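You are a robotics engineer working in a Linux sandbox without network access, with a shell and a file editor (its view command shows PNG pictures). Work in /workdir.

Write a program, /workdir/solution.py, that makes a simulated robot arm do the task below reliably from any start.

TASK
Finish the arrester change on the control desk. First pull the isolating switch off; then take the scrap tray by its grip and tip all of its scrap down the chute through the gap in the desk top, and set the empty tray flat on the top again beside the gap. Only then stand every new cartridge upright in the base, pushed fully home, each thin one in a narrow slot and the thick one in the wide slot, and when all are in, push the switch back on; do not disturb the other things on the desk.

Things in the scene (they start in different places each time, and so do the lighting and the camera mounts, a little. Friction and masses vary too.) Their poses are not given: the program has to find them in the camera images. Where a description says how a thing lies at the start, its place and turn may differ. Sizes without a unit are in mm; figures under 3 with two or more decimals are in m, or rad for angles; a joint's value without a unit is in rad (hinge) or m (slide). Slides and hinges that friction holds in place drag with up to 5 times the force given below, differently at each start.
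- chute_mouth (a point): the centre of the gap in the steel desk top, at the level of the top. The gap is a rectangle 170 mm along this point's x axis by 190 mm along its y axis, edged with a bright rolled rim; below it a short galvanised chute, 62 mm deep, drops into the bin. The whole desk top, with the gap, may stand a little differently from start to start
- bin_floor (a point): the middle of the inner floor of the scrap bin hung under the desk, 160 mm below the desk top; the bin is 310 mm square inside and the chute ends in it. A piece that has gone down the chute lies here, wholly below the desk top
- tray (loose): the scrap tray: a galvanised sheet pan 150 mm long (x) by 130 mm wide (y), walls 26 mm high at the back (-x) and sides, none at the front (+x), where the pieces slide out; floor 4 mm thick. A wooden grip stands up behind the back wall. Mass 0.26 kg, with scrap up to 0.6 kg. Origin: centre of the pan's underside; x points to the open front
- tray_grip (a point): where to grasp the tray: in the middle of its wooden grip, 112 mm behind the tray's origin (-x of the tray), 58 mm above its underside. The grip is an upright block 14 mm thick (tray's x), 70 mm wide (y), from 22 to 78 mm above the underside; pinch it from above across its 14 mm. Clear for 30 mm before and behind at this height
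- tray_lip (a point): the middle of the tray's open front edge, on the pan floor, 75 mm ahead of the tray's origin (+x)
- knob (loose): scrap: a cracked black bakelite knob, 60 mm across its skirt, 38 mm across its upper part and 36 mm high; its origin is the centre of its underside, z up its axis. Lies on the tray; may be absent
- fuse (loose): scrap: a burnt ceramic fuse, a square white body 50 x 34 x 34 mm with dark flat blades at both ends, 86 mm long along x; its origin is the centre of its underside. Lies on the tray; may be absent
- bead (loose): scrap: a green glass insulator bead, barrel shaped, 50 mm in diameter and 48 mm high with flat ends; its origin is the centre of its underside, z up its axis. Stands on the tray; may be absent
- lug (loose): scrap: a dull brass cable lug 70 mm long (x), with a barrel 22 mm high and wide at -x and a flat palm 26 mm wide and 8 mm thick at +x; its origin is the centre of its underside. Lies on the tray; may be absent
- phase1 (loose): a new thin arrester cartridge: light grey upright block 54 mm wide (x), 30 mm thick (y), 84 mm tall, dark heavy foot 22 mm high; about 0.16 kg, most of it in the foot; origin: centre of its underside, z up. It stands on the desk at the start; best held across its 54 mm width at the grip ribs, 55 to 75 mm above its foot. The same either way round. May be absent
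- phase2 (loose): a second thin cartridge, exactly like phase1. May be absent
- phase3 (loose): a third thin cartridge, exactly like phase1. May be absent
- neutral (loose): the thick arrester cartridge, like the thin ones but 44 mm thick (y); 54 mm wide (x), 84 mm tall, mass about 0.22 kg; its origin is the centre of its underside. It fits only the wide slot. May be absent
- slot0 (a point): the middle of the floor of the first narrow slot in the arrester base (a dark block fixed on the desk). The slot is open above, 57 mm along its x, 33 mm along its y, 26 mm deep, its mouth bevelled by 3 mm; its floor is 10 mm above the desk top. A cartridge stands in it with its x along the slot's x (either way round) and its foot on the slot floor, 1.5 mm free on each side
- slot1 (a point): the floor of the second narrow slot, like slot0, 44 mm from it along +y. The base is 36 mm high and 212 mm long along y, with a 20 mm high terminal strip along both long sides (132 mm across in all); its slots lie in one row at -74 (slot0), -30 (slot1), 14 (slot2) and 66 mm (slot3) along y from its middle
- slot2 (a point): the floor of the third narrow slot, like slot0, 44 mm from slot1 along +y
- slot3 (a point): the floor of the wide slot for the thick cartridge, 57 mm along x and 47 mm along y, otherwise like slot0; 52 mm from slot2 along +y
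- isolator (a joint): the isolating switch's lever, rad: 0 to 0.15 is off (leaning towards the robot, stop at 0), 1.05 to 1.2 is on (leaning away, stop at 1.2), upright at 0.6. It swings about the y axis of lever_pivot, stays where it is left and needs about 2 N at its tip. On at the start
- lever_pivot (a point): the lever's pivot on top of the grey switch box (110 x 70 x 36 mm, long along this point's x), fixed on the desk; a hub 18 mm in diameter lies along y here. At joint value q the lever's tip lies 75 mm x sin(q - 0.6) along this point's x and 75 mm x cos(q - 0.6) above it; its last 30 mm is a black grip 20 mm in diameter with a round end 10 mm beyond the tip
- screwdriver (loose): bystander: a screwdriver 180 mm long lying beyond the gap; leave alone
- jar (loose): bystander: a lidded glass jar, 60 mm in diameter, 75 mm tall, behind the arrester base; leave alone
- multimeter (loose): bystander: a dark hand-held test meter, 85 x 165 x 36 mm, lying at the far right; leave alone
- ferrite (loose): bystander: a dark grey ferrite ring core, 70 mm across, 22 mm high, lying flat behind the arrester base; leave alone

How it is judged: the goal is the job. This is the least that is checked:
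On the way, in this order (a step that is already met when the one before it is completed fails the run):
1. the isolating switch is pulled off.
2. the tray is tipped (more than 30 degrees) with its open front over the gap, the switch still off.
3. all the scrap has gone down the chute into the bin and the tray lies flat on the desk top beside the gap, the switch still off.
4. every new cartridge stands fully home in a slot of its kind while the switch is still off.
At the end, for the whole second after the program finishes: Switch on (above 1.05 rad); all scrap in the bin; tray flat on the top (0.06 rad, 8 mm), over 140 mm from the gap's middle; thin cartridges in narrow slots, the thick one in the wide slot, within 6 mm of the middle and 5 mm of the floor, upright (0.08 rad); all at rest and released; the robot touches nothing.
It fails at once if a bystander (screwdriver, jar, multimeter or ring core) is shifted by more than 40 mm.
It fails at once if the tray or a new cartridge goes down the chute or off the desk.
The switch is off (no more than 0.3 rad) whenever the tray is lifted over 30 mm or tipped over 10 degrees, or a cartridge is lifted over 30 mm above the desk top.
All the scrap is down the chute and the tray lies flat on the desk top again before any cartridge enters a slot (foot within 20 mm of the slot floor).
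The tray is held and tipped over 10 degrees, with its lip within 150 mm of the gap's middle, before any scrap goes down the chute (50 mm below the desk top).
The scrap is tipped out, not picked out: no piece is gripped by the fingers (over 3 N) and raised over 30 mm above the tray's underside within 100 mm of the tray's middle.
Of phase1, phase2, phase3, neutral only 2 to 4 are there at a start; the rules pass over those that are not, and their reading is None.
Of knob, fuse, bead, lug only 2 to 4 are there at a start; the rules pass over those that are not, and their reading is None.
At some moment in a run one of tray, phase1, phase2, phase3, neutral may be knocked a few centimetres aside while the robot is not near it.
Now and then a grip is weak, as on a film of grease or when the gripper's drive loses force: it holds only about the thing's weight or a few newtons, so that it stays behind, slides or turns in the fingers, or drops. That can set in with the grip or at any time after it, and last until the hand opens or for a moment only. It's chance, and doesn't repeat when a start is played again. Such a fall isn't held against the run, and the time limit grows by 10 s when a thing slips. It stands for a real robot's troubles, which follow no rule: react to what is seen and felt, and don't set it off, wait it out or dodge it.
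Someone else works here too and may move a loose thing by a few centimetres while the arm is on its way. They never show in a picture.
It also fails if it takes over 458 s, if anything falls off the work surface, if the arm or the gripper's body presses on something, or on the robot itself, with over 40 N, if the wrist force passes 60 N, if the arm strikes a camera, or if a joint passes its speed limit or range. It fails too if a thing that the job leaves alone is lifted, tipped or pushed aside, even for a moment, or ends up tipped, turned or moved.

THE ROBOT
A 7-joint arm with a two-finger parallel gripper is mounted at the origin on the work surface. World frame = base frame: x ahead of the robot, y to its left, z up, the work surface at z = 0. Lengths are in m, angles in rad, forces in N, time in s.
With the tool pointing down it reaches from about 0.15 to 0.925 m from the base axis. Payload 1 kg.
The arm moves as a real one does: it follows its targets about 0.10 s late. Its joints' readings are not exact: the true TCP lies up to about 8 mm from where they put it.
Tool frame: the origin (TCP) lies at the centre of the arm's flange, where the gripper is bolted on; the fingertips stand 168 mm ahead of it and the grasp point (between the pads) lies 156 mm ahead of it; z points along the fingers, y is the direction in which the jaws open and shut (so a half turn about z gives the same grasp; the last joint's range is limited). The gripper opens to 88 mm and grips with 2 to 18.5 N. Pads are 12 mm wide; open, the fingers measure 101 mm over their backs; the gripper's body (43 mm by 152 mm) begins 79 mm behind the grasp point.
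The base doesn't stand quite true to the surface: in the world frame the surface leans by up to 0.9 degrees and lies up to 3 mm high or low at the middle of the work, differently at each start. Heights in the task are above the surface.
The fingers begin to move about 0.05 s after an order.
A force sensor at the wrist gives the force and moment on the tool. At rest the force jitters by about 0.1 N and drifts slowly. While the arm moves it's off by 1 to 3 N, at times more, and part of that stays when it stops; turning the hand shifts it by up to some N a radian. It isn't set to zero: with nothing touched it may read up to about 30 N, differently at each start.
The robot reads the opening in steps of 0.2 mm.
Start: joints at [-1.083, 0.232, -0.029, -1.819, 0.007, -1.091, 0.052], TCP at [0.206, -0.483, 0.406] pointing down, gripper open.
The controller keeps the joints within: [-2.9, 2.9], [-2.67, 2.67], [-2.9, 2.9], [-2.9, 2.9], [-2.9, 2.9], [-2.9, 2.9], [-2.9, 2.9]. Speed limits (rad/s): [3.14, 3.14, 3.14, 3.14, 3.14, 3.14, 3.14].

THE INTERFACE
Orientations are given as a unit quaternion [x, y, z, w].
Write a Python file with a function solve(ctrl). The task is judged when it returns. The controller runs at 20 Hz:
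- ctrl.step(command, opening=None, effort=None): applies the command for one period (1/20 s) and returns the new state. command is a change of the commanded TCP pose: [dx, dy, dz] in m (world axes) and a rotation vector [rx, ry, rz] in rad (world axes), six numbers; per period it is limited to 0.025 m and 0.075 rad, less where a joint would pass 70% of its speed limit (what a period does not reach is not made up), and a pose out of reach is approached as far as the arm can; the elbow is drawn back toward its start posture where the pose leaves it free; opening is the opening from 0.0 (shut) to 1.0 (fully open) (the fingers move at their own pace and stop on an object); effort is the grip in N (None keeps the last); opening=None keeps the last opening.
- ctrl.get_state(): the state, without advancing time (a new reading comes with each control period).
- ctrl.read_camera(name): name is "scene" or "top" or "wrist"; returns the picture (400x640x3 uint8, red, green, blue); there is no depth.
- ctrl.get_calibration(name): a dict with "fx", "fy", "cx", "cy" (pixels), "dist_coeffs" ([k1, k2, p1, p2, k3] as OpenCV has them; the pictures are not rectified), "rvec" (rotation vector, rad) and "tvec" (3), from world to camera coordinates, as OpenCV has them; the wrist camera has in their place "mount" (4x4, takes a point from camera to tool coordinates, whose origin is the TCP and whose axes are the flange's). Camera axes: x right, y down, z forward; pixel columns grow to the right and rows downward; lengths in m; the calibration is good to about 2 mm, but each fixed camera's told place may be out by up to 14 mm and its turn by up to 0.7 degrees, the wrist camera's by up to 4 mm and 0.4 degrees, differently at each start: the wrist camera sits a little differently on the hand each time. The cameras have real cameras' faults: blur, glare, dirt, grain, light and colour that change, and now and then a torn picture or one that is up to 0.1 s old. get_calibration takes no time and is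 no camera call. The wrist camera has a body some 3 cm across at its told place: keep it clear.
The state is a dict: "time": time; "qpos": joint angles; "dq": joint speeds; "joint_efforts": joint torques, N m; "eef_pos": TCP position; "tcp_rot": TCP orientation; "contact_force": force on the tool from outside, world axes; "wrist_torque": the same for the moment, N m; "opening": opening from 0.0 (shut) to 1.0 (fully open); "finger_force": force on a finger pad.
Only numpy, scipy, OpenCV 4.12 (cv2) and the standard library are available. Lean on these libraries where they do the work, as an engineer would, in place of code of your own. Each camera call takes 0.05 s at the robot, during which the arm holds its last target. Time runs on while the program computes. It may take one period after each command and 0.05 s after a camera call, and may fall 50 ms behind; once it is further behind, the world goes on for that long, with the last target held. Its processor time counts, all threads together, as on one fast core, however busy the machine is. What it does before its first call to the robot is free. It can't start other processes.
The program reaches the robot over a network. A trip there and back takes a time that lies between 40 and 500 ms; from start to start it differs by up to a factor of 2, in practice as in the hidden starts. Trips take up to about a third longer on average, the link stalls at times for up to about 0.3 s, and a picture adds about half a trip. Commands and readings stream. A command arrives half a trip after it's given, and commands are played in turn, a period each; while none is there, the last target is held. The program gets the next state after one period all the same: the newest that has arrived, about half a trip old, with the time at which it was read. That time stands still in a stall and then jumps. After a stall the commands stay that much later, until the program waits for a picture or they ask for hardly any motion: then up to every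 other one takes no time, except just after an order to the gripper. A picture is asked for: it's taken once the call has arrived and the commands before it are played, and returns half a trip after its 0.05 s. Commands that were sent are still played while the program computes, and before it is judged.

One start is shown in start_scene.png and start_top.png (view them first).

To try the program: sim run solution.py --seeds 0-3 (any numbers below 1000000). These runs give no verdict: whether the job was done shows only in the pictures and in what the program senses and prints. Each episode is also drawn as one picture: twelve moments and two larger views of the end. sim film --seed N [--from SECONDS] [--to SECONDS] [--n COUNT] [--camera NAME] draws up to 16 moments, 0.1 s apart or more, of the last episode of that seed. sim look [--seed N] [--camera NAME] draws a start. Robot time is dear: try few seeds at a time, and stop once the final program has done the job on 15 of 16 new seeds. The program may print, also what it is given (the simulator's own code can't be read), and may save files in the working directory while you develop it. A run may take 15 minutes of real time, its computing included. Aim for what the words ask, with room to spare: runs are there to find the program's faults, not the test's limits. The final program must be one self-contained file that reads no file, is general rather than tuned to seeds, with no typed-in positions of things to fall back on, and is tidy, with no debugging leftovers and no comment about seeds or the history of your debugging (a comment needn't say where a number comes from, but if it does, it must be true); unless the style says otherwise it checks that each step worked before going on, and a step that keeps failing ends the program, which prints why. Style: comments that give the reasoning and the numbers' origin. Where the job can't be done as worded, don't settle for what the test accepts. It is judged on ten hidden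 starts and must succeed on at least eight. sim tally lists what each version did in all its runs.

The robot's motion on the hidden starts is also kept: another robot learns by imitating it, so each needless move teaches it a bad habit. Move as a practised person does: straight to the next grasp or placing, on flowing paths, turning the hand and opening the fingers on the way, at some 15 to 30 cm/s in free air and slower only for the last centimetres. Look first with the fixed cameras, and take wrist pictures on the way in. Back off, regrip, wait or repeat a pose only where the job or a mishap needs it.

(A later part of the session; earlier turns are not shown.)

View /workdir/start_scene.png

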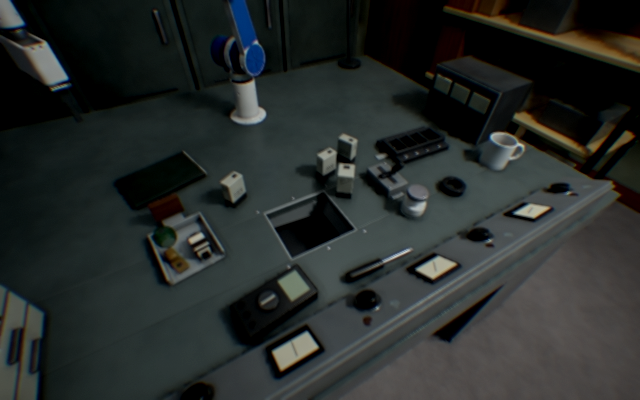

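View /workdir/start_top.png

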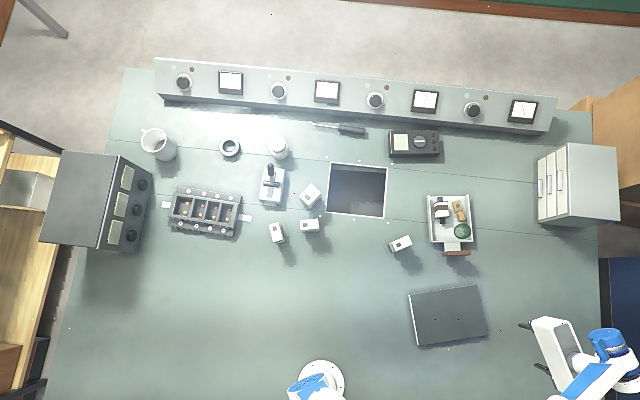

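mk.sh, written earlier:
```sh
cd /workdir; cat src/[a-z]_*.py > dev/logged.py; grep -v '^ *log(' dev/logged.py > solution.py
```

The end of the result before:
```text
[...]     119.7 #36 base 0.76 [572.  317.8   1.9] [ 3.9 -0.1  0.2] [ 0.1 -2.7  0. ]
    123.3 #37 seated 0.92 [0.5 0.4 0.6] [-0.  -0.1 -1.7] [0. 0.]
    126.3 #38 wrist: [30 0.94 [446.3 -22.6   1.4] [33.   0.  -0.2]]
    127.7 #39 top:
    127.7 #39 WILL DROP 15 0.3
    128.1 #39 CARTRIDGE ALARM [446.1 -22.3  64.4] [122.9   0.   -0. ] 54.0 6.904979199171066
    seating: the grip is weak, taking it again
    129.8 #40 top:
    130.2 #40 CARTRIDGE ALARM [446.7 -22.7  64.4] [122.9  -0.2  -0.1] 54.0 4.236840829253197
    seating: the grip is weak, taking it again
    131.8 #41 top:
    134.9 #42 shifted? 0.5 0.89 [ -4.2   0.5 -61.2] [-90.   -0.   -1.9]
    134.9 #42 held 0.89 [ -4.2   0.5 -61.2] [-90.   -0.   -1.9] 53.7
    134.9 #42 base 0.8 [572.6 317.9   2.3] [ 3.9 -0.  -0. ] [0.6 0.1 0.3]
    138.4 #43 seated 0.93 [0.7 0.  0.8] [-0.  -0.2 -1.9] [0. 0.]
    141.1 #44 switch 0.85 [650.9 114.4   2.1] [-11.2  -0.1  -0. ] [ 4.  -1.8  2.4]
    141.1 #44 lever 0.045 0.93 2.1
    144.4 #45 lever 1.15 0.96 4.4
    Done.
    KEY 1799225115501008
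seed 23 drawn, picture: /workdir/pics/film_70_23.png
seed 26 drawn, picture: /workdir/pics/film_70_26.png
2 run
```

```bash
cd /workdir && python3 - <<'E'
import sys; sys.path.insert(0,'dev'); from ed import *
between(F,'def underside(box','OPEN_HAND =','''def surface(box, pitch):
    """A lattice of points over a box's faces."""
    points = np.array(list(itertools.product(*(np.linspace(a, b, int(np.ceil((b - a) / pitch)) + 1) for a, b in box.T))))
    return points[np.any(np.isclose(points[:, None], box), axis=(1, 2))]


def underside(box, pitch=0.03):
    """Points across the bottom of a box; routes keep 18 mm from obstacles, so none slips between them."""
    points = surface(box, pitch)
    return points[points[:, 2] == box[0, 2]]


# A leaning hand comes close with its sides, which are sampled finer than the lever's 20 mm.
HAND_OUTLINE = np.vstack([surface(box, 0.0195) for box in (BODY_BOX, CAMERA_BOX, WRIST_BOX)])
''')
sub(A,'''BODY_BOX, CAMERA_BOX = block(0, 0, 79, 156, 43, 152), block(79, 11, 119, 153, 34, 34)
''','''BODY_BOX, WRIST_BOX = block(0, 0, 79, 156, 43, 152), block(0, 0, 156, 210, 96, 96)
CAMERA_BOX = block(79, 11, 119, 153, 34, 34)
''')
sub(F,'''    fingers = [underside(b, 0.007) for b in finger_blocks(opening)]
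    points = apply(hand, np.vstack([*fingers, HAND_OUTLINE]))
''','''    points = apply(hand, np.vstack([FINGER_OUTLINE + np.sign(FINGER_OUTLINE) * Y * (opening - STROKE) / 2, HAND_OUTLINE]))
''')
sub(F,'OPEN_HAND =','''FINGER_OUTLINE = np.vstack([surface(box, 0.01) for box in finger_blocks(STROKE)])
OPEN_HAND =''')
sub(J,'''        """The stance that lays the cartridge, held like this, in the clear in one of the attitudes `tips`."""
''','''        """The stance that lays the cartridge, held like this, in the clear in one of the attitudes `tips`.
        To right it the hand leans the way its top points, so that is never towards the things at the back."""
''')
sub(J,'''for hand in hands if lean_of(hand) < 1.2 for turn in turns(0, 2 * np.pi - 0.5, 0.53)]
''','''for hand in hands if lean_of(hand) < 1.2
                 for turn in turns(0, 2 * np.pi - 0.5, 0.53) if (turn @ hand @ held)[0, 2] < 0.2]
''')
E
sh dev/mk.sh; python3 -m pyflakes solution.py; cat > dev/tt.py <<'E'
import sys,pickle,time; sys.path.insert(0,'/workdir')
from solution import *
np.set_printoptions(suppress=True,precision=2,linewidth=200)
print(len(HAND_OUTLINE),len(FINGER_OUTLINE),len(TRAY_UNDERSIDE))
R=pickle.load(open('/workdir/data/r26.pkl','rb'))
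class C:
    k=0
    def get_calibration(s,n): return R['cal'][n]
    def get_state(s): return R['pics'][s.k][2]
    def read_camera(s,n): return R['pics'][s.k][1]
c=C(); arm=Arm(c); desk=Desk(arm.look_from_top()); w=CartridgeWork(arm,desk)
def T(n,f):
    t=time.process_time(); r=f(); print(n,round((time.process_time()-t)*1e3,1),'ms'); return r
T('route',lambda:route(desk,line(arm.stance,upright((.5,.2,.15),0))))
T('next',w.next_cartridge); T('rib',lambda:w.rib_grasp(desk.cartridges[0]))
cart=desk.cartridges[0]
T('underside',lambda:underside(cart.box))
desk.cartridges=[cart]; desk.switch=pose(.59,.216,0,.12); desk.base=pose(.44,.403,0,-.12); desk.gap=pose(.615,-.047); desk.tray=pose(.56,-.3,0,1.57)
cart.pose=pose(.414+.042,.225)@resting(np.pi/2*Y,30); arm.stance=upright((.45,.3,.165),1.5)
w.pick=lambda c,s,o,v: print('pick',s,o) or inv(stance_pose(s))@c.pose
def pd(c,h,wd,d): print('down',d); c.pose=stance_pose(d)@h
w.put_down=pd; arm.follow=lambda *a:None
for i in range(2): T('clear',lambda:w.stand_clear(cart)); print(cart.middle,cart.pose[:3,2]);
E
python3 dev/tt.py
```

```text
276 172 48
route 10.0 ms
next 14.0 ms
rib 3.3 ms
underside 0.3 ms
pick [ 0.45  0.23  0.03  3.14 -0.48  0.  ] 0.05
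down [0.45 0.22 0.04 3.14 1.09 0.  ]
clear 318.7 ms
[0.46 0.22 0.04] [ 0. -0.  1.]
pick [0.46 0.22 0.07 1.57 0.   0.  ] 0.074
down [0.46 0.22 0.07 1.57 0.   0.  ]
clear 362.1 ms
[0.46 0.22 0.04] [ 0. -0.  1.]
```

```bash
cd /workdir && awk 'length>130{print FILENAME": "FNR": "length}' solution.py; md5sum solution.py; sim run solution.py --seeds 100-103 | tee -a dev/final.log
```

```text
0d51b7fd9915a4a2ab33dbb44a201112  solution.py
seed 100: ran (77.63 s, 2.24 s of it while the program computed)
  peaks (forces smoothed over 0.04 s; joint_speed as a share of its limit): {'wrist_N': 25.24, 'joint_speed': 0.52}; upsets: ['neutral knocked at 8.7 s']
  printed:
    seating: the cartridge caught on the slot's rim
    Done.
seed 101: ran (87.39 s, 1.83 s of it while the program computed)
  peaks (forces smoothed over 0.04 s; joint_speed as a share of its limit): {'wrist_N': 34.7, 'joint_speed': 0.42}; upsets: ['phase1 knocked at 32.5 s']
  printed:
    emptying the tray: the grip on the tray gave way
    seating: a cartridge slipped out of the fingers
    Done.
seed 102: ran (60.88 s, 1.27 s of it while the program computed)
  peaks (forces smoothed over 0.04 s; joint_speed as a share of its limit): {'wrist_N': 30.58, 'joint_speed': 0.51}; upsets: ['phase1 was moved 26 mm at 4.2 s', 'phase3 knocked at 11.6 s']
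  printed:
    Done.
seed 103: ran (75.93 s, 1.5 s of it while the program computed)
  peaks (forces smoothed over 0.04 s; joint_speed as a share of its limit): {'wrist_N': 26.79, 'joint_speed': 0.53}; upsets: ['phase1 was moved 18 mm at 4.2 s', 'phase3 knocked at 25.0 s']
  printed:
    pouring: scrap seems to be left on the tray, shaking it
    Done.
seed 100 drawn, picture: /workdir/pics/film_74_100.png
seed 101 drawn, picture: /workdir/pics/film_74_101.png
seed 102 drawn, picture: /workdir/pics/film_74_102.png
seed 103 drawn, picture: /workdir/pics/film_74_103.png
4 run
```

View /workdir/pics/film_74_100.png

View /workdir/pics/film_74_101.png

View /workdir/pics/film_74_102.png

View /workdir/pics/film_74_103.png

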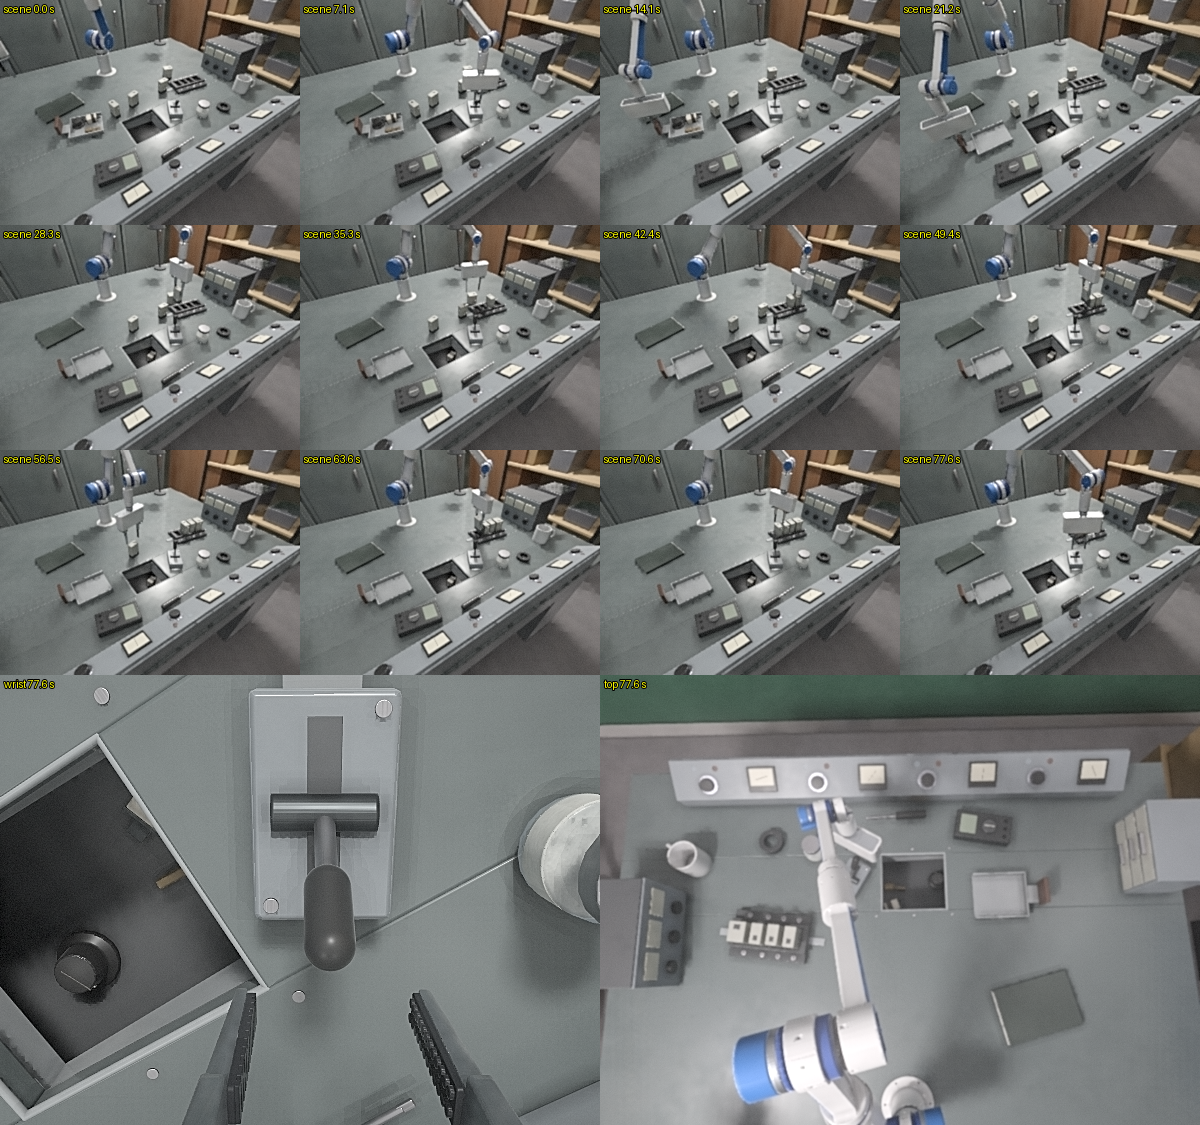

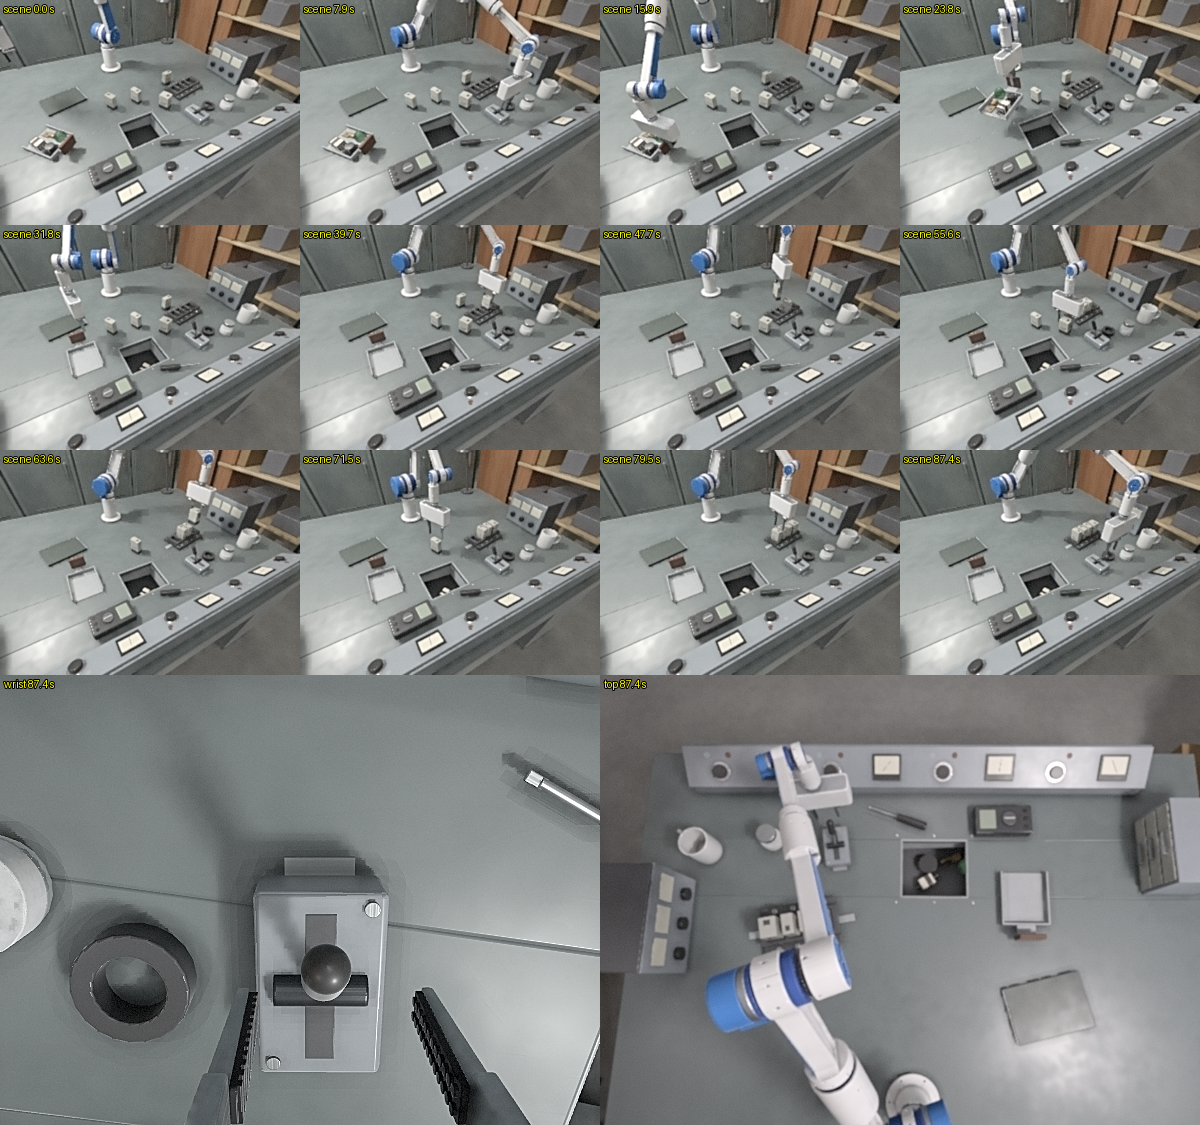

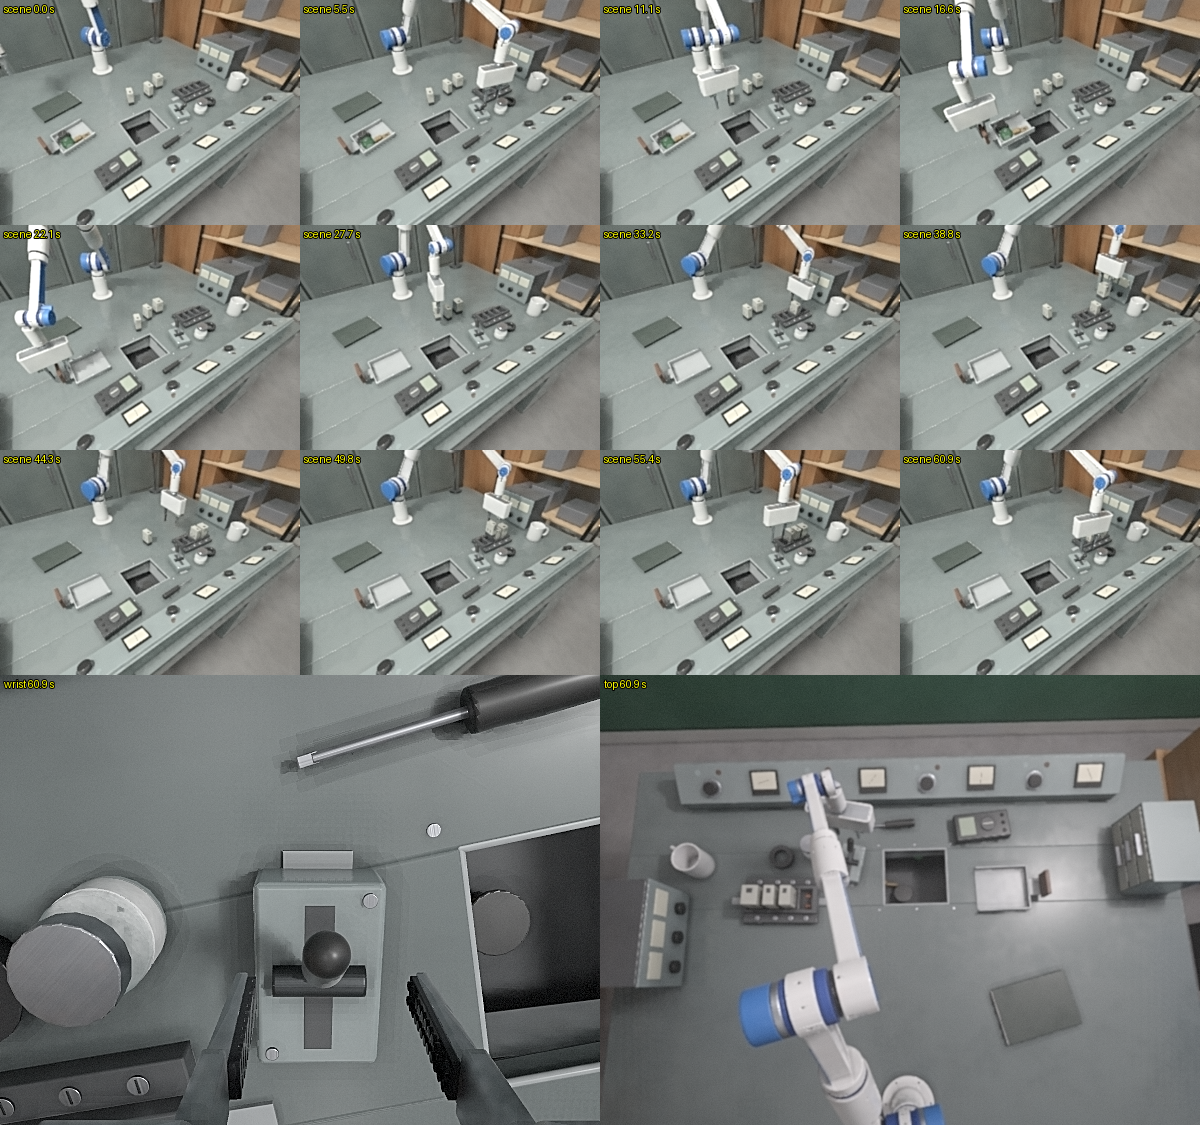

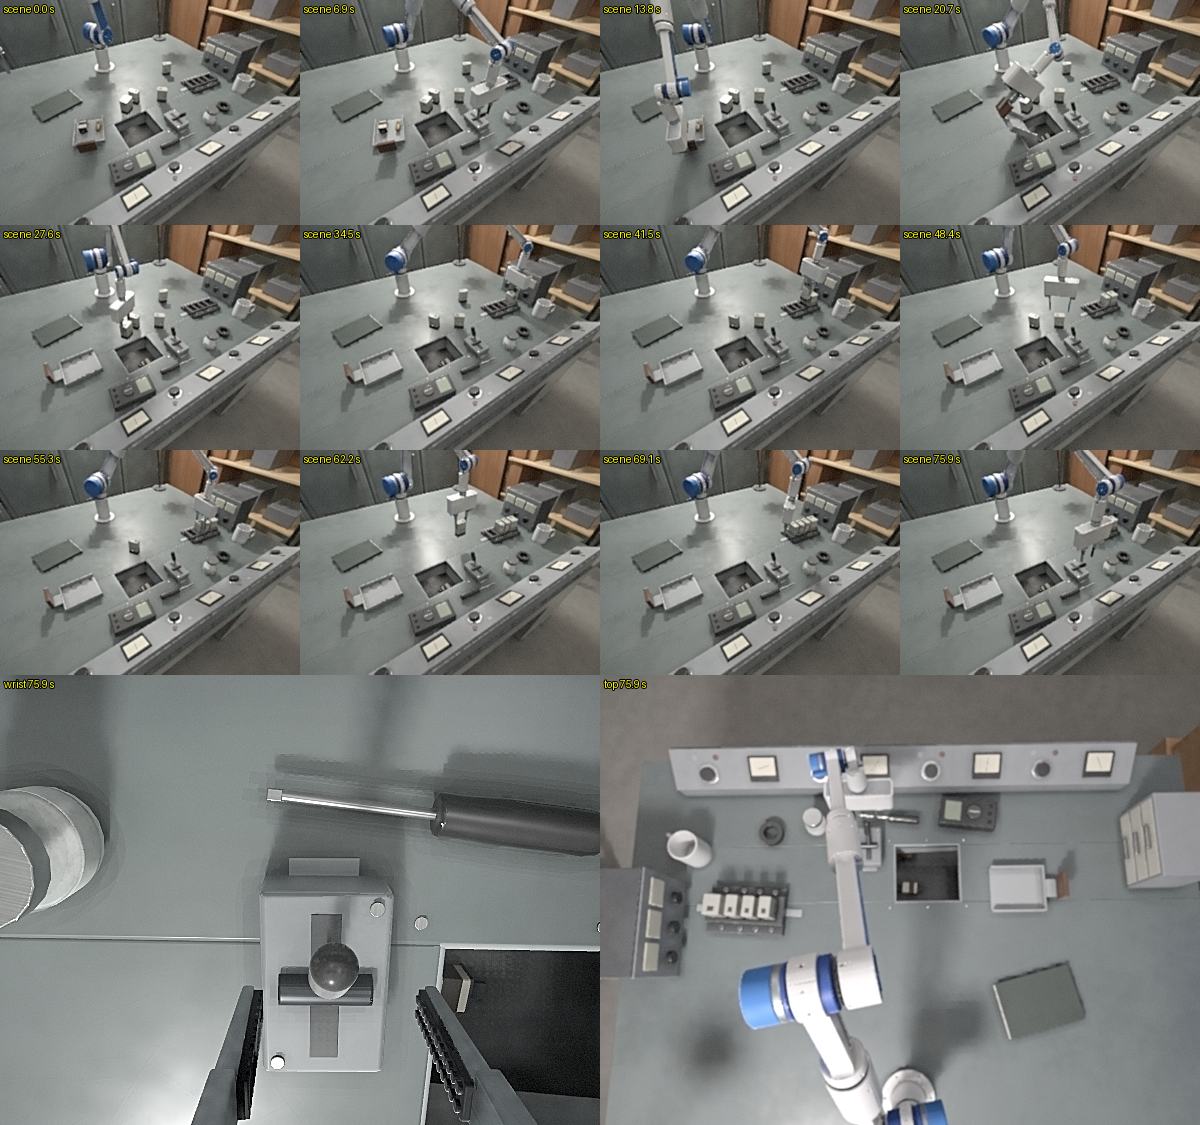

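```bash
cd /workdir && sim run solution.py --seeds 104-107 | tee -a dev/final.log; cat > dev/ends.py <<'E'
import sys,glob,cv2,numpy as np
rows=[]
for s in sys.argv[1:]:
    f=max(glob.glob(f'/workdir/pics/film_*_{s}.png'),key=lambda p:int(p.split('_')[-2])); im=cv2.imread(f)
    a=cv2.resize(im[0:225,0:300],(400,300)); b=cv2.resize(im[450:675,900:1200],(400,300)); w=cv2.resize(im[675:,:600],(300,225)); t=cv2.resize(im[770:1000,660:1120],(600,300))
    w=np.vstack([w,np.zeros((75,300,3),np.uint8)]); cv2.putText(w,s,(100,275),0,1,(255,255,255),2); rows.append(np.hstack([a,b,w,t]))
cv2.imwrite('/workdir/pics/a.png',np.vstack(rows))
E
python3 dev/ends.py 104 105 106 107
```

View /workdir/pics/a.png

```text
seed 104: ran (78.52 s, 1.47 s of it while the program computed)
  peaks (forces smoothed over 0.04 s; joint_speed as a share of its limit): {'wrist_N': 24.25, 'joint_speed': 0.5}; upsets: ['tray knocked at 31.0 s']
  printed:
    Done.
seed 105: ran (52.07 s, 1.6 s of it while the program computed)
  peaks (forces smoothed over 0.04 s; joint_speed as a share of its limit): {'wrist_N': 38.68, 'joint_speed': 0.49}; upsets: ['phase1 was moved 29 mm at 2.9 s', 'phase1 knocked at 34.9 s']
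  printed:
    Done.
seed 106: ran (80.06 s, 1.25 s of it while the program computed)
  peaks (forces smoothed over 0.04 s; joint_speed as a share of its limit): {'wrist_N': 30.82, 'joint_speed': 0.51}; upsets: ['phase1 knocked at 50.0 s']
  printed:
    Done.
seed 107: ran (59.9 s, 1.4 s of it while the program computed)
  peaks (forces smoothed over 0.04 s; joint_speed as a share of its limit): {'wrist_N': 34.65, 'joint_speed': 0.5}; upsets: ['phase3 knocked at 54.8 s']
  printed:
    seating: the cartridge caught on the slot's rim
    Done.
seed 104 drawn, picture: /workdir/pics/film_78_104.png
seed 105 drawn, picture: /workdir/pics/film_78_105.png
seed 106 drawn, picture: /workdir/pics/film_78_106.png
seed 107 drawn, picture: /workdir/pics/film_78_107.png
4 run
```

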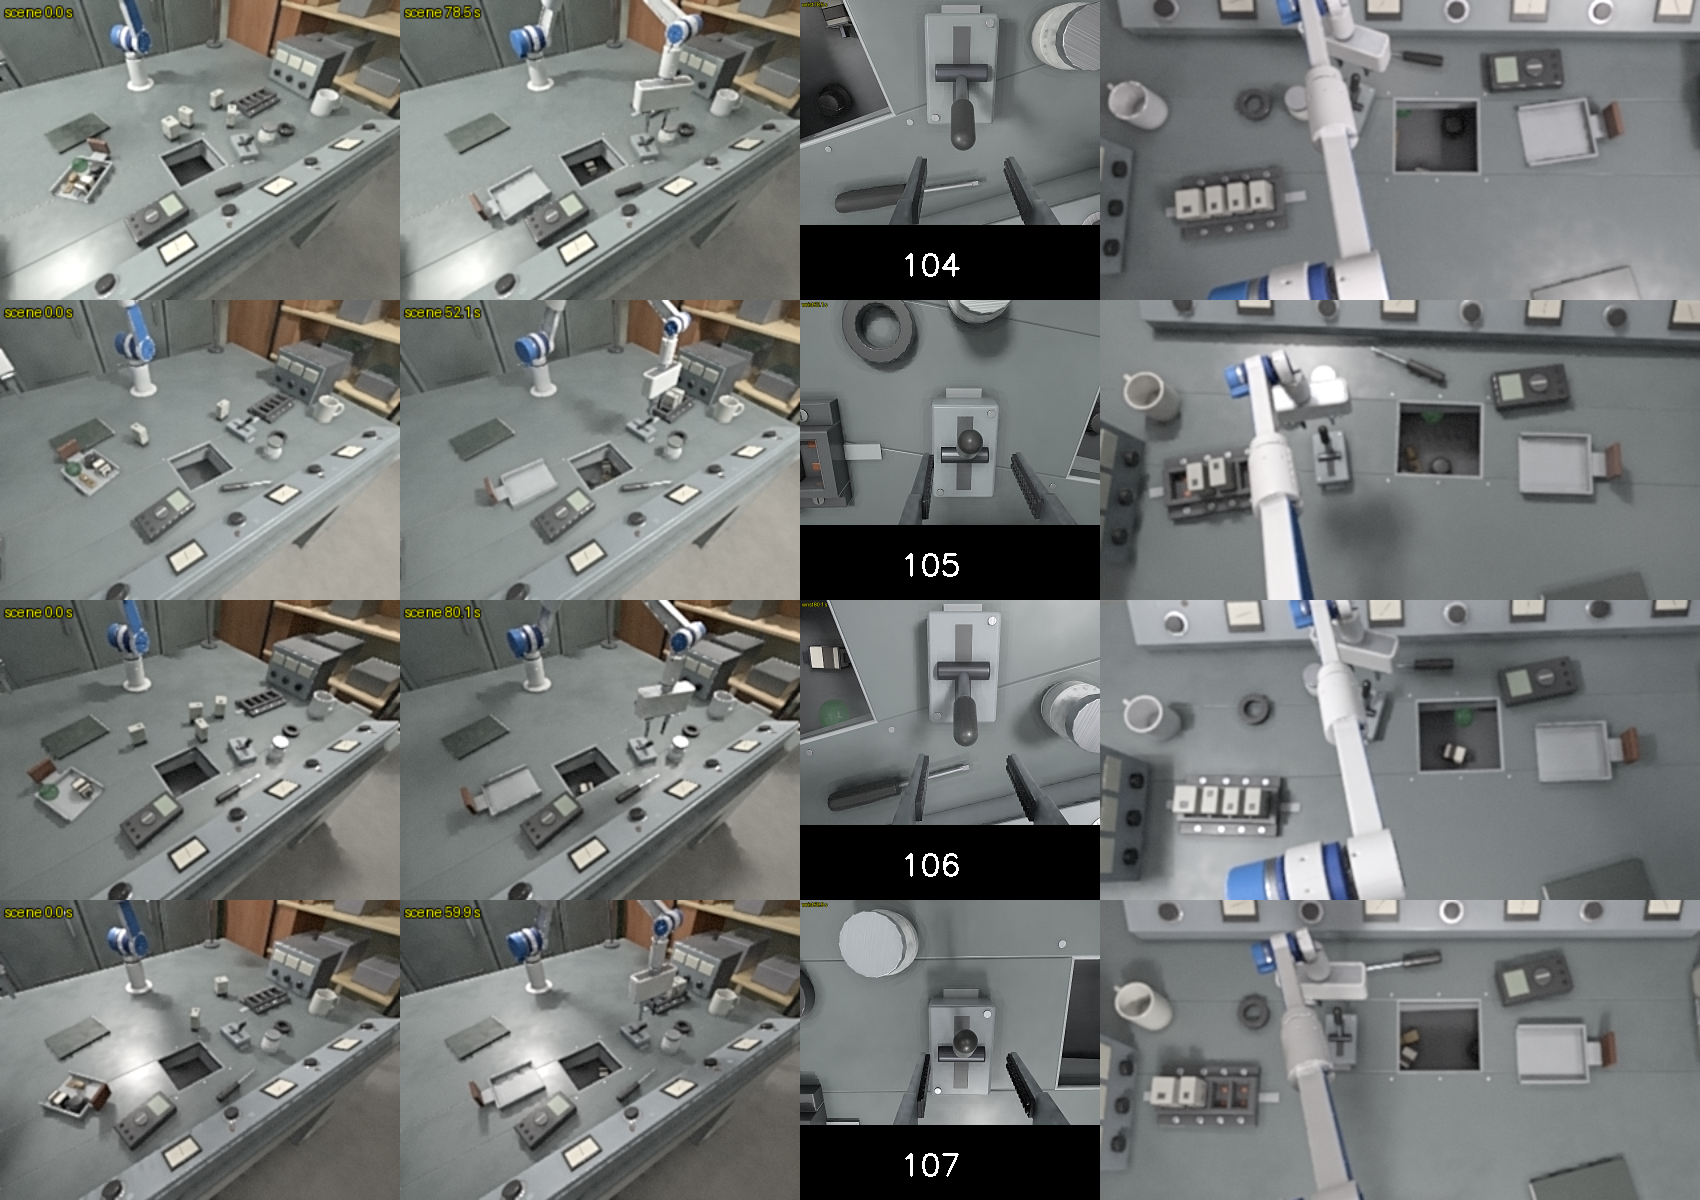

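```bash
cd /workdir && sim run solution.py --seeds 108-111 | tee -a dev/final.log; python3 dev/ends.py 108 109 110 111
```

View /workdir/pics/a.png

```text
seed 108: ran (63.48 s, 1.52 s of it while the program computed)
  peaks (forces smoothed over 0.04 s; joint_speed as a share of its limit): {'wrist_N': 34.17, 'joint_speed': 0.44}; upsets: ['phase1 was moved 27 mm at 2.7 s', 'phase1 knocked at 57.6 s']
  printed:
    seating: the cartridge caught on the slot's rim
    Done.
seed 109: ran (60.83 s, 1.48 s of it while the program computed)
  peaks (forces smoothed over 0.04 s; joint_speed as a share of its limit): {'wrist_N': 30.72, 'joint_speed': 0.55}
  printed:
    Done.
seed 110: ran (54.93 s, 1.37 s of it while the program computed)
  peaks (forces smoothed over 0.04 s; joint_speed as a share of its limit): {'wrist_N': 37.29, 'joint_speed': 0.56}; upsets: ['phase2 knocked at 52.2 s']
  printed:
    seating: the cartridge caught on the slot's rim
    Done.
seed 111: ran (59.67 s, 1.32 s of it while the program computed)
  peaks (forces smoothed over 0.04 s; joint_speed as a share of its limit): {'wrist_N': 26.64, 'joint_speed': 0.53}; upsets: ['tray knocked at 23.2 s']
  printed:
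    Done.
seed 108 drawn, picture: /workdir/pics/film_82_108.png
seed 109 drawn, picture: /workdir/pics/film_82_109.png
seed 110 drawn, picture: /workdir/pics/film_82_110.png
seed 111 drawn, picture: /workdir/pics/film_82_111.png
4 run
```

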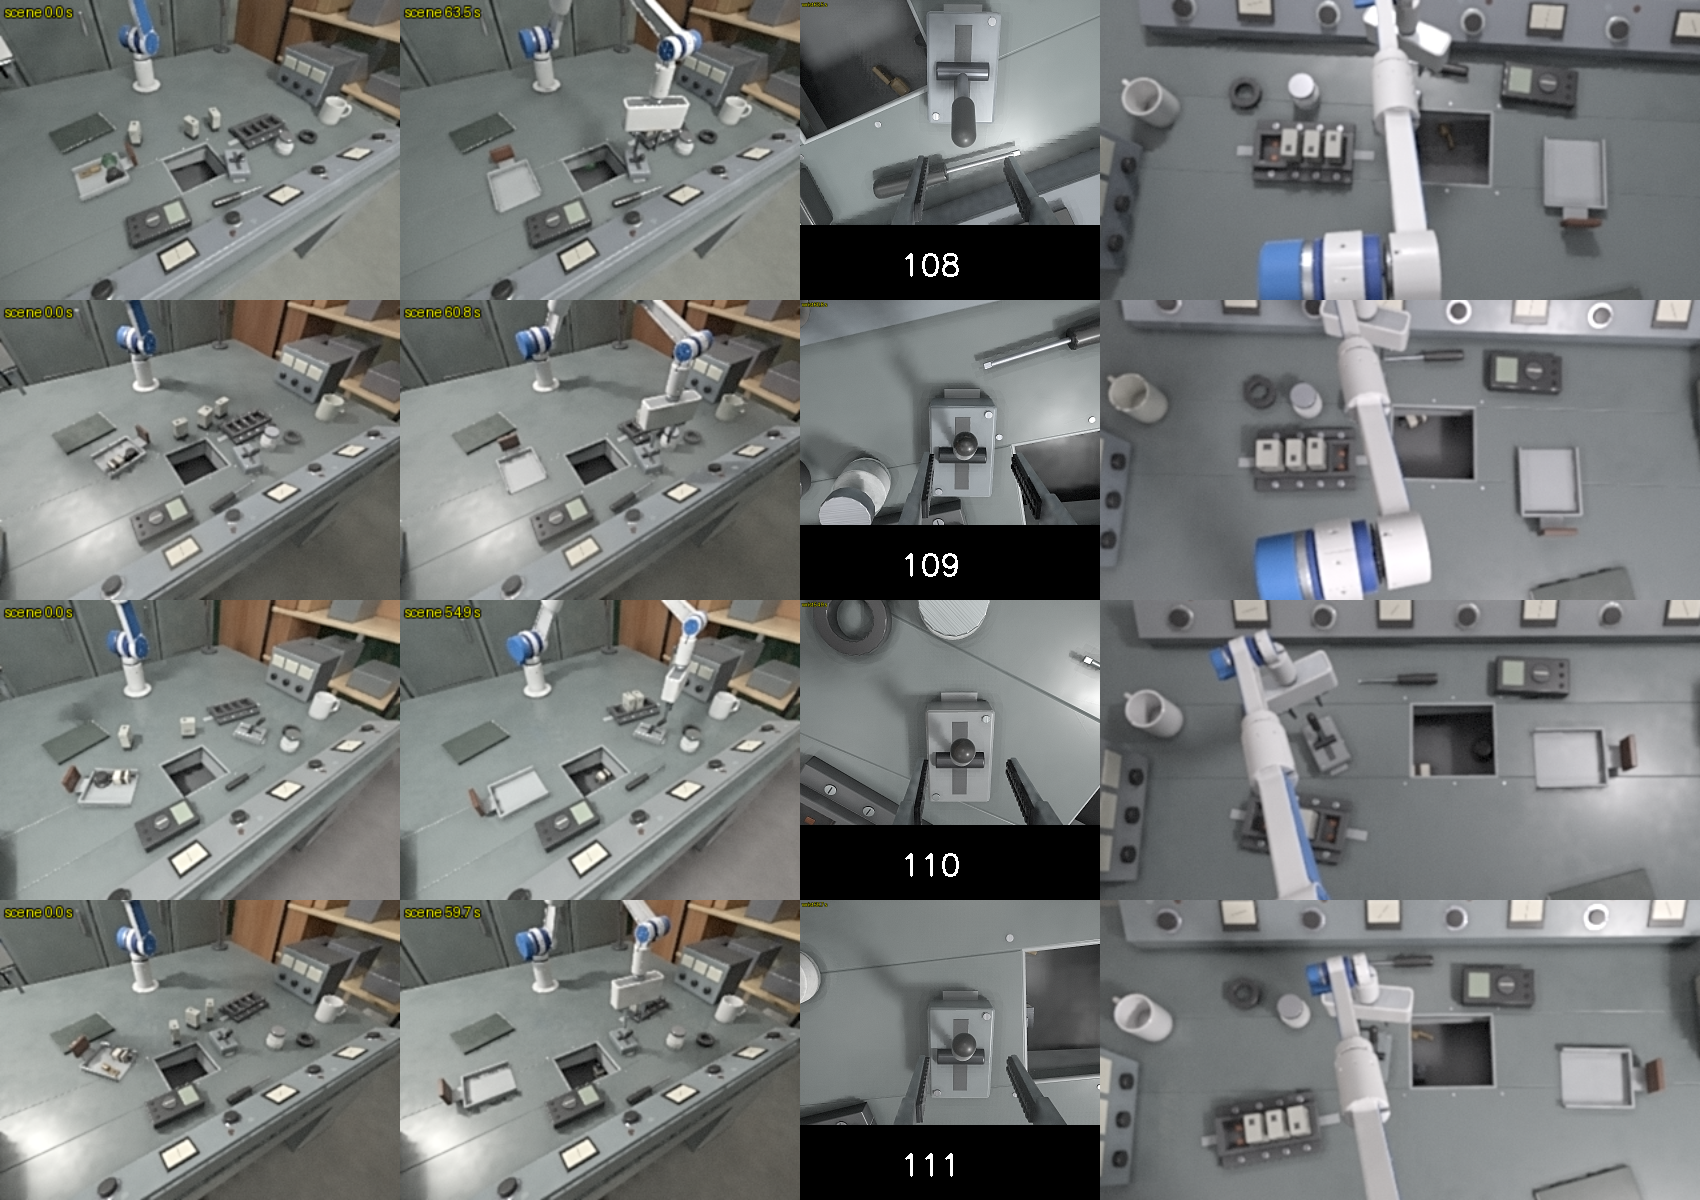

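```bash
cd /workdir && sim run solution.py --seeds 112-115 | tee -a dev/final.log; python3 dev/ends.py 112 113 114 115
```

View /workdir/pics/a.png

```text
seed 112: ran (75.08 s, 1.48 s of it while the program computed)
  peaks (forces smoothed over 0.04 s; joint_speed as a share of its limit): {'wrist_N': 39.42, 'joint_speed': 0.51}; upsets: ['tray knocked at 57.4 s']
  printed:
    Done.
seed 113: ran (70.74 s, 1.52 s of it while the program computed)
  peaks (forces smoothed over 0.04 s; joint_speed as a share of its limit): {'wrist_N': 30.01, 'joint_speed': 0.51}
  printed:
    Done.
seed 114: ran (69.99 s, 1.49 s of it while the program computed)
  peaks (forces smoothed over 0.04 s; joint_speed as a share of its limit): {'wrist_N': 32.73, 'joint_speed': 0.5}; upsets: ['phase1 knocked at 9.5 s']
  printed:
    Done.
seed 115: ran (69.33 s, 1.54 s of it while the program computed)
  peaks (forces smoothed over 0.04 s; joint_speed as a share of its limit): {'wrist_N': 34.51, 'joint_speed': 0.36}; upsets: ['tray knocked at 36.5 s']
  printed:
    seating: the cartridge caught on the slot's rim
    seating: the cartridge caught on the slot's rim
    Done.
seed 112 drawn, picture: /workdir/pics/film_86_112.png
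seed 113 drawn, picture: /workdir/pics/film_86_113.png
seed 114 drawn, picture: /workdir/pics/film_86_114.png
seed 115 drawn, picture: /workdir/pics/film_86_115.png
4 run
```

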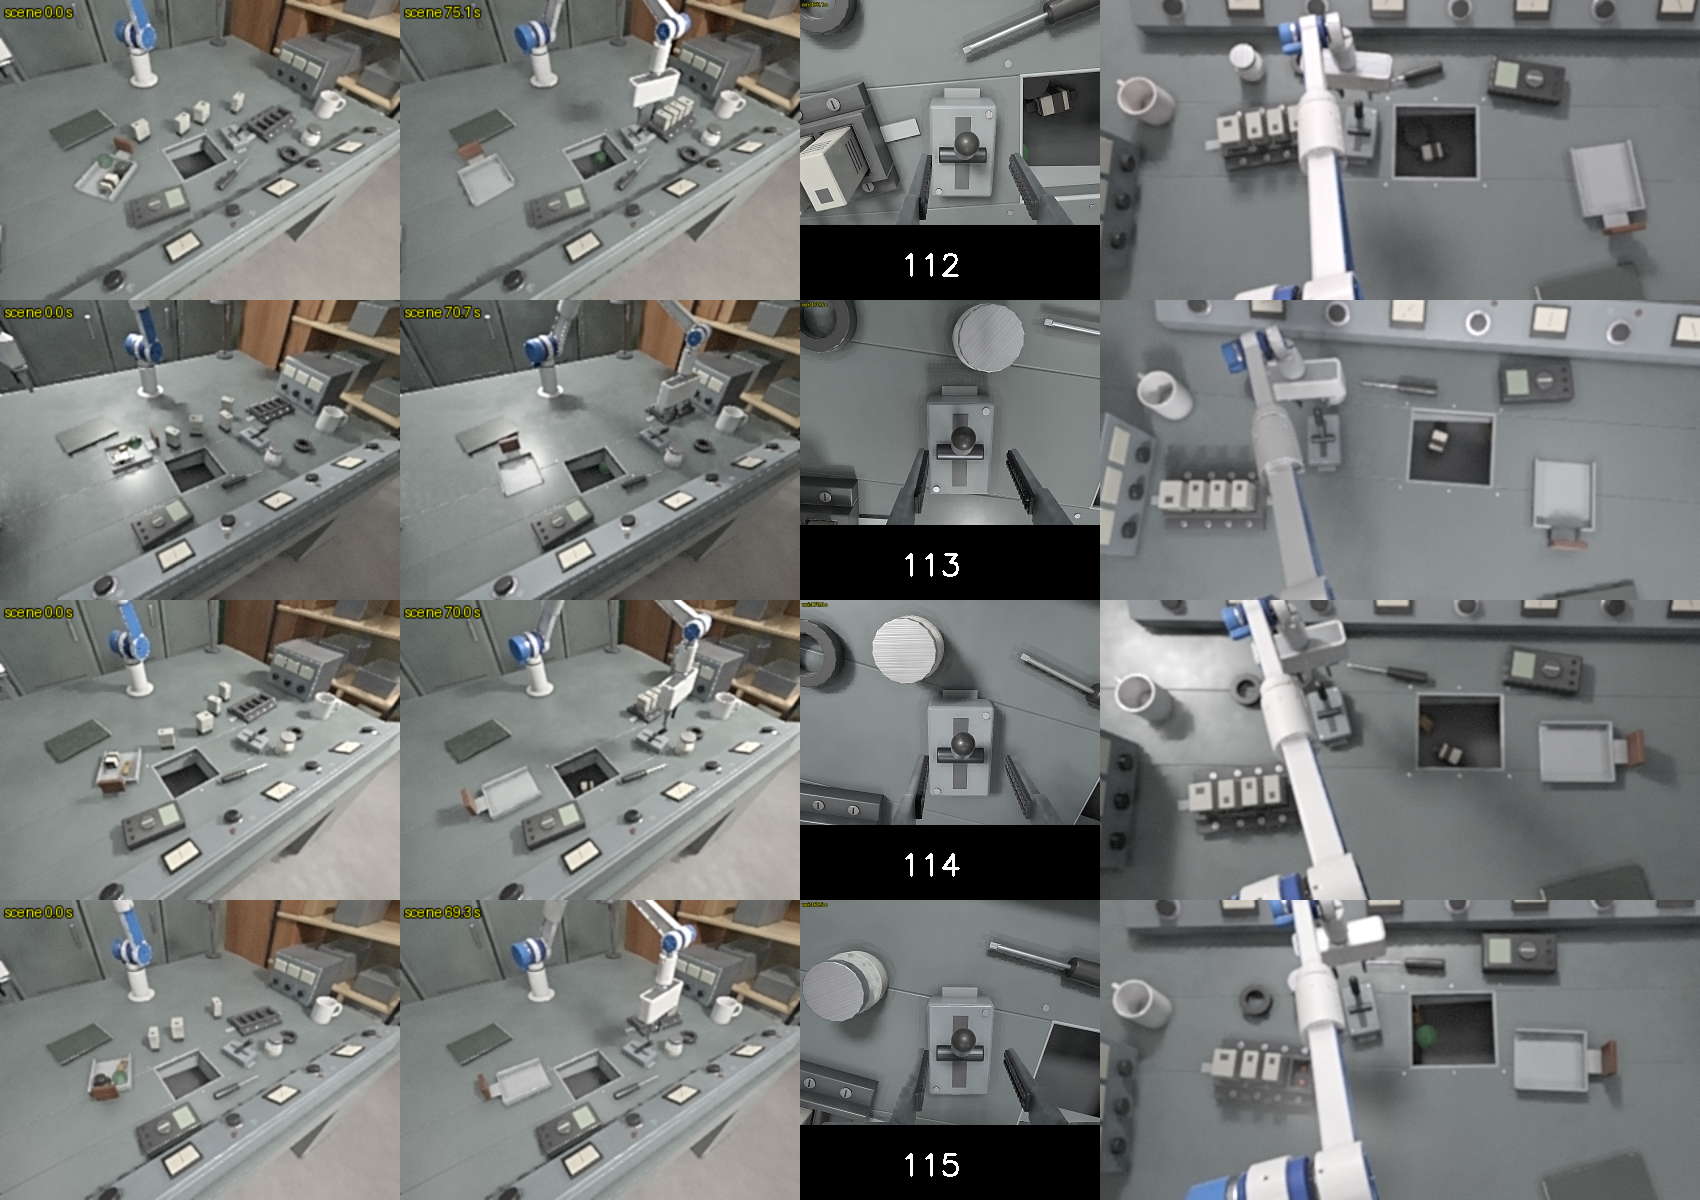

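```bash
cd /workdir && md5sum solution.py; sim tally | tail -5; grep -n -i "seed\|debug\|log(\|open(\|pickle" solution.py; sim film --seed 103 --from 18 --to 22 --n 12 --camera scene; sim film --seed 101 --from 66 --to 77 --n 12 --camera scene; python3 - <<'E'
import re
t=open('/workdir/dev/final.log').read()
print(t.count('knocked at'),t.count('was moved'),t.count("caught on"),t.count('Done.'))
E
```

```text
0d51b7fd9915a4a2ab33dbb44a201112  solution.py
version 14, dev/try.py: 4 runs, on seeds 18-21; peak wrist force 21 N, highest fall 179 mm, largest shift of a thing to be left alone 0 mm
version 15, dev/try.py: 4 runs, on seeds 22-25; peak wrist force 33 N, highest fall 183 mm, largest shift of a thing to be left alone 0 mm
version 16, dev/try.py: 2 runs, on seeds 23-24; peak wrist force 38 N, highest fall 186 mm, largest shift of a thing to be left alone 0 mm
version 17, dev/try.py: 2 runs, on seeds 23,26; peak wrist force 42 N, highest fall 113 mm, largest shift of a thing to be left alone 0 mm
version 18, solution.py as it stands: 16 runs, on seeds 100-115; peak wrist force 39 N, highest fall 181 mm, largest shift of a thing to be left alone 0 mm
282:            return np.log((value + 16) / (275 - value))
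picture: /workdir/pics/part_3_103.png
picture: /workdir/pics/part_4_101.png
14 4 6 16
```

View /workdir/pics/part_3_103.png

View /workdir/pics/part_4_101.png

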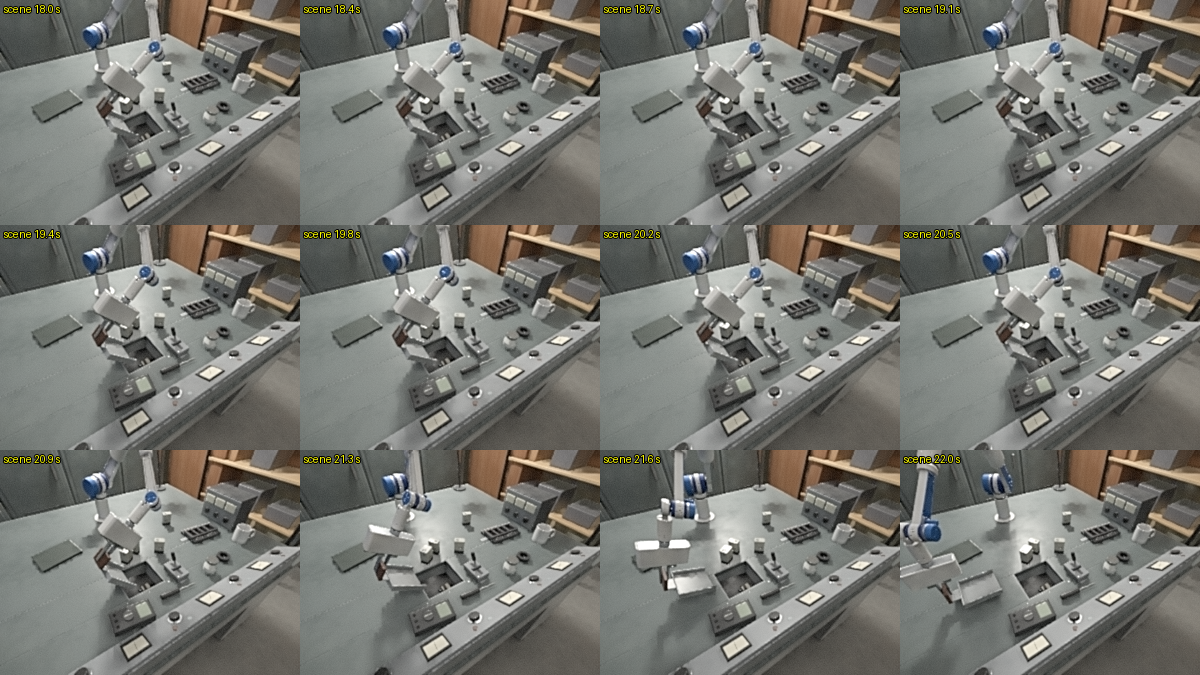

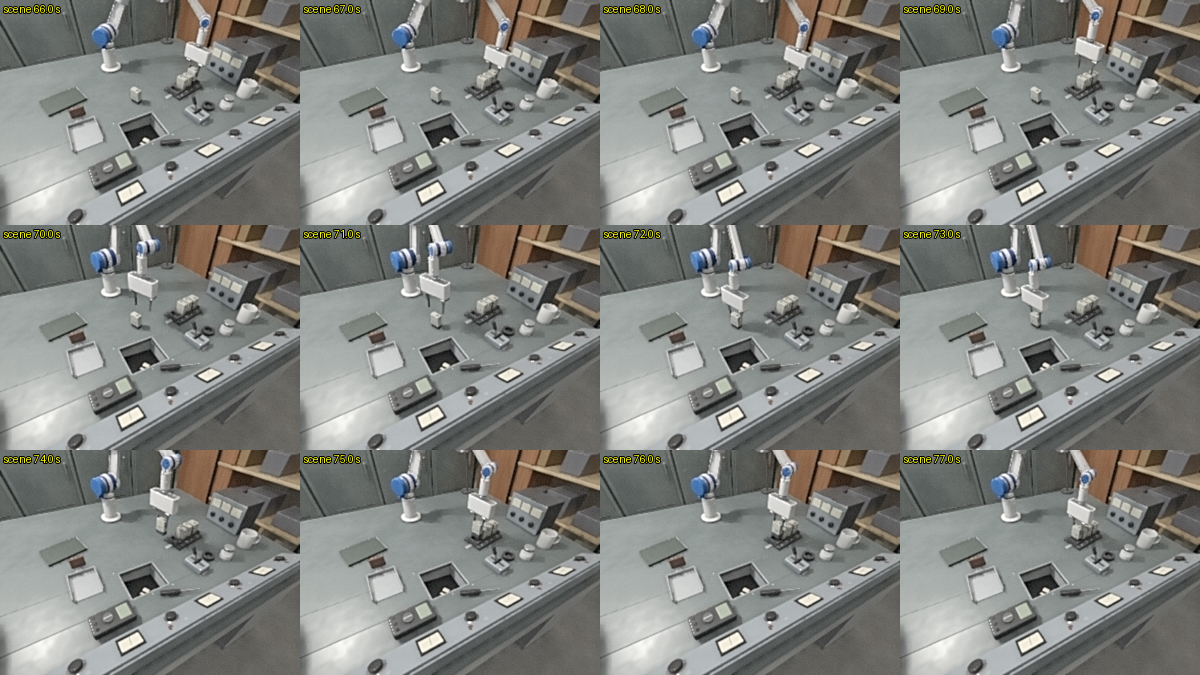

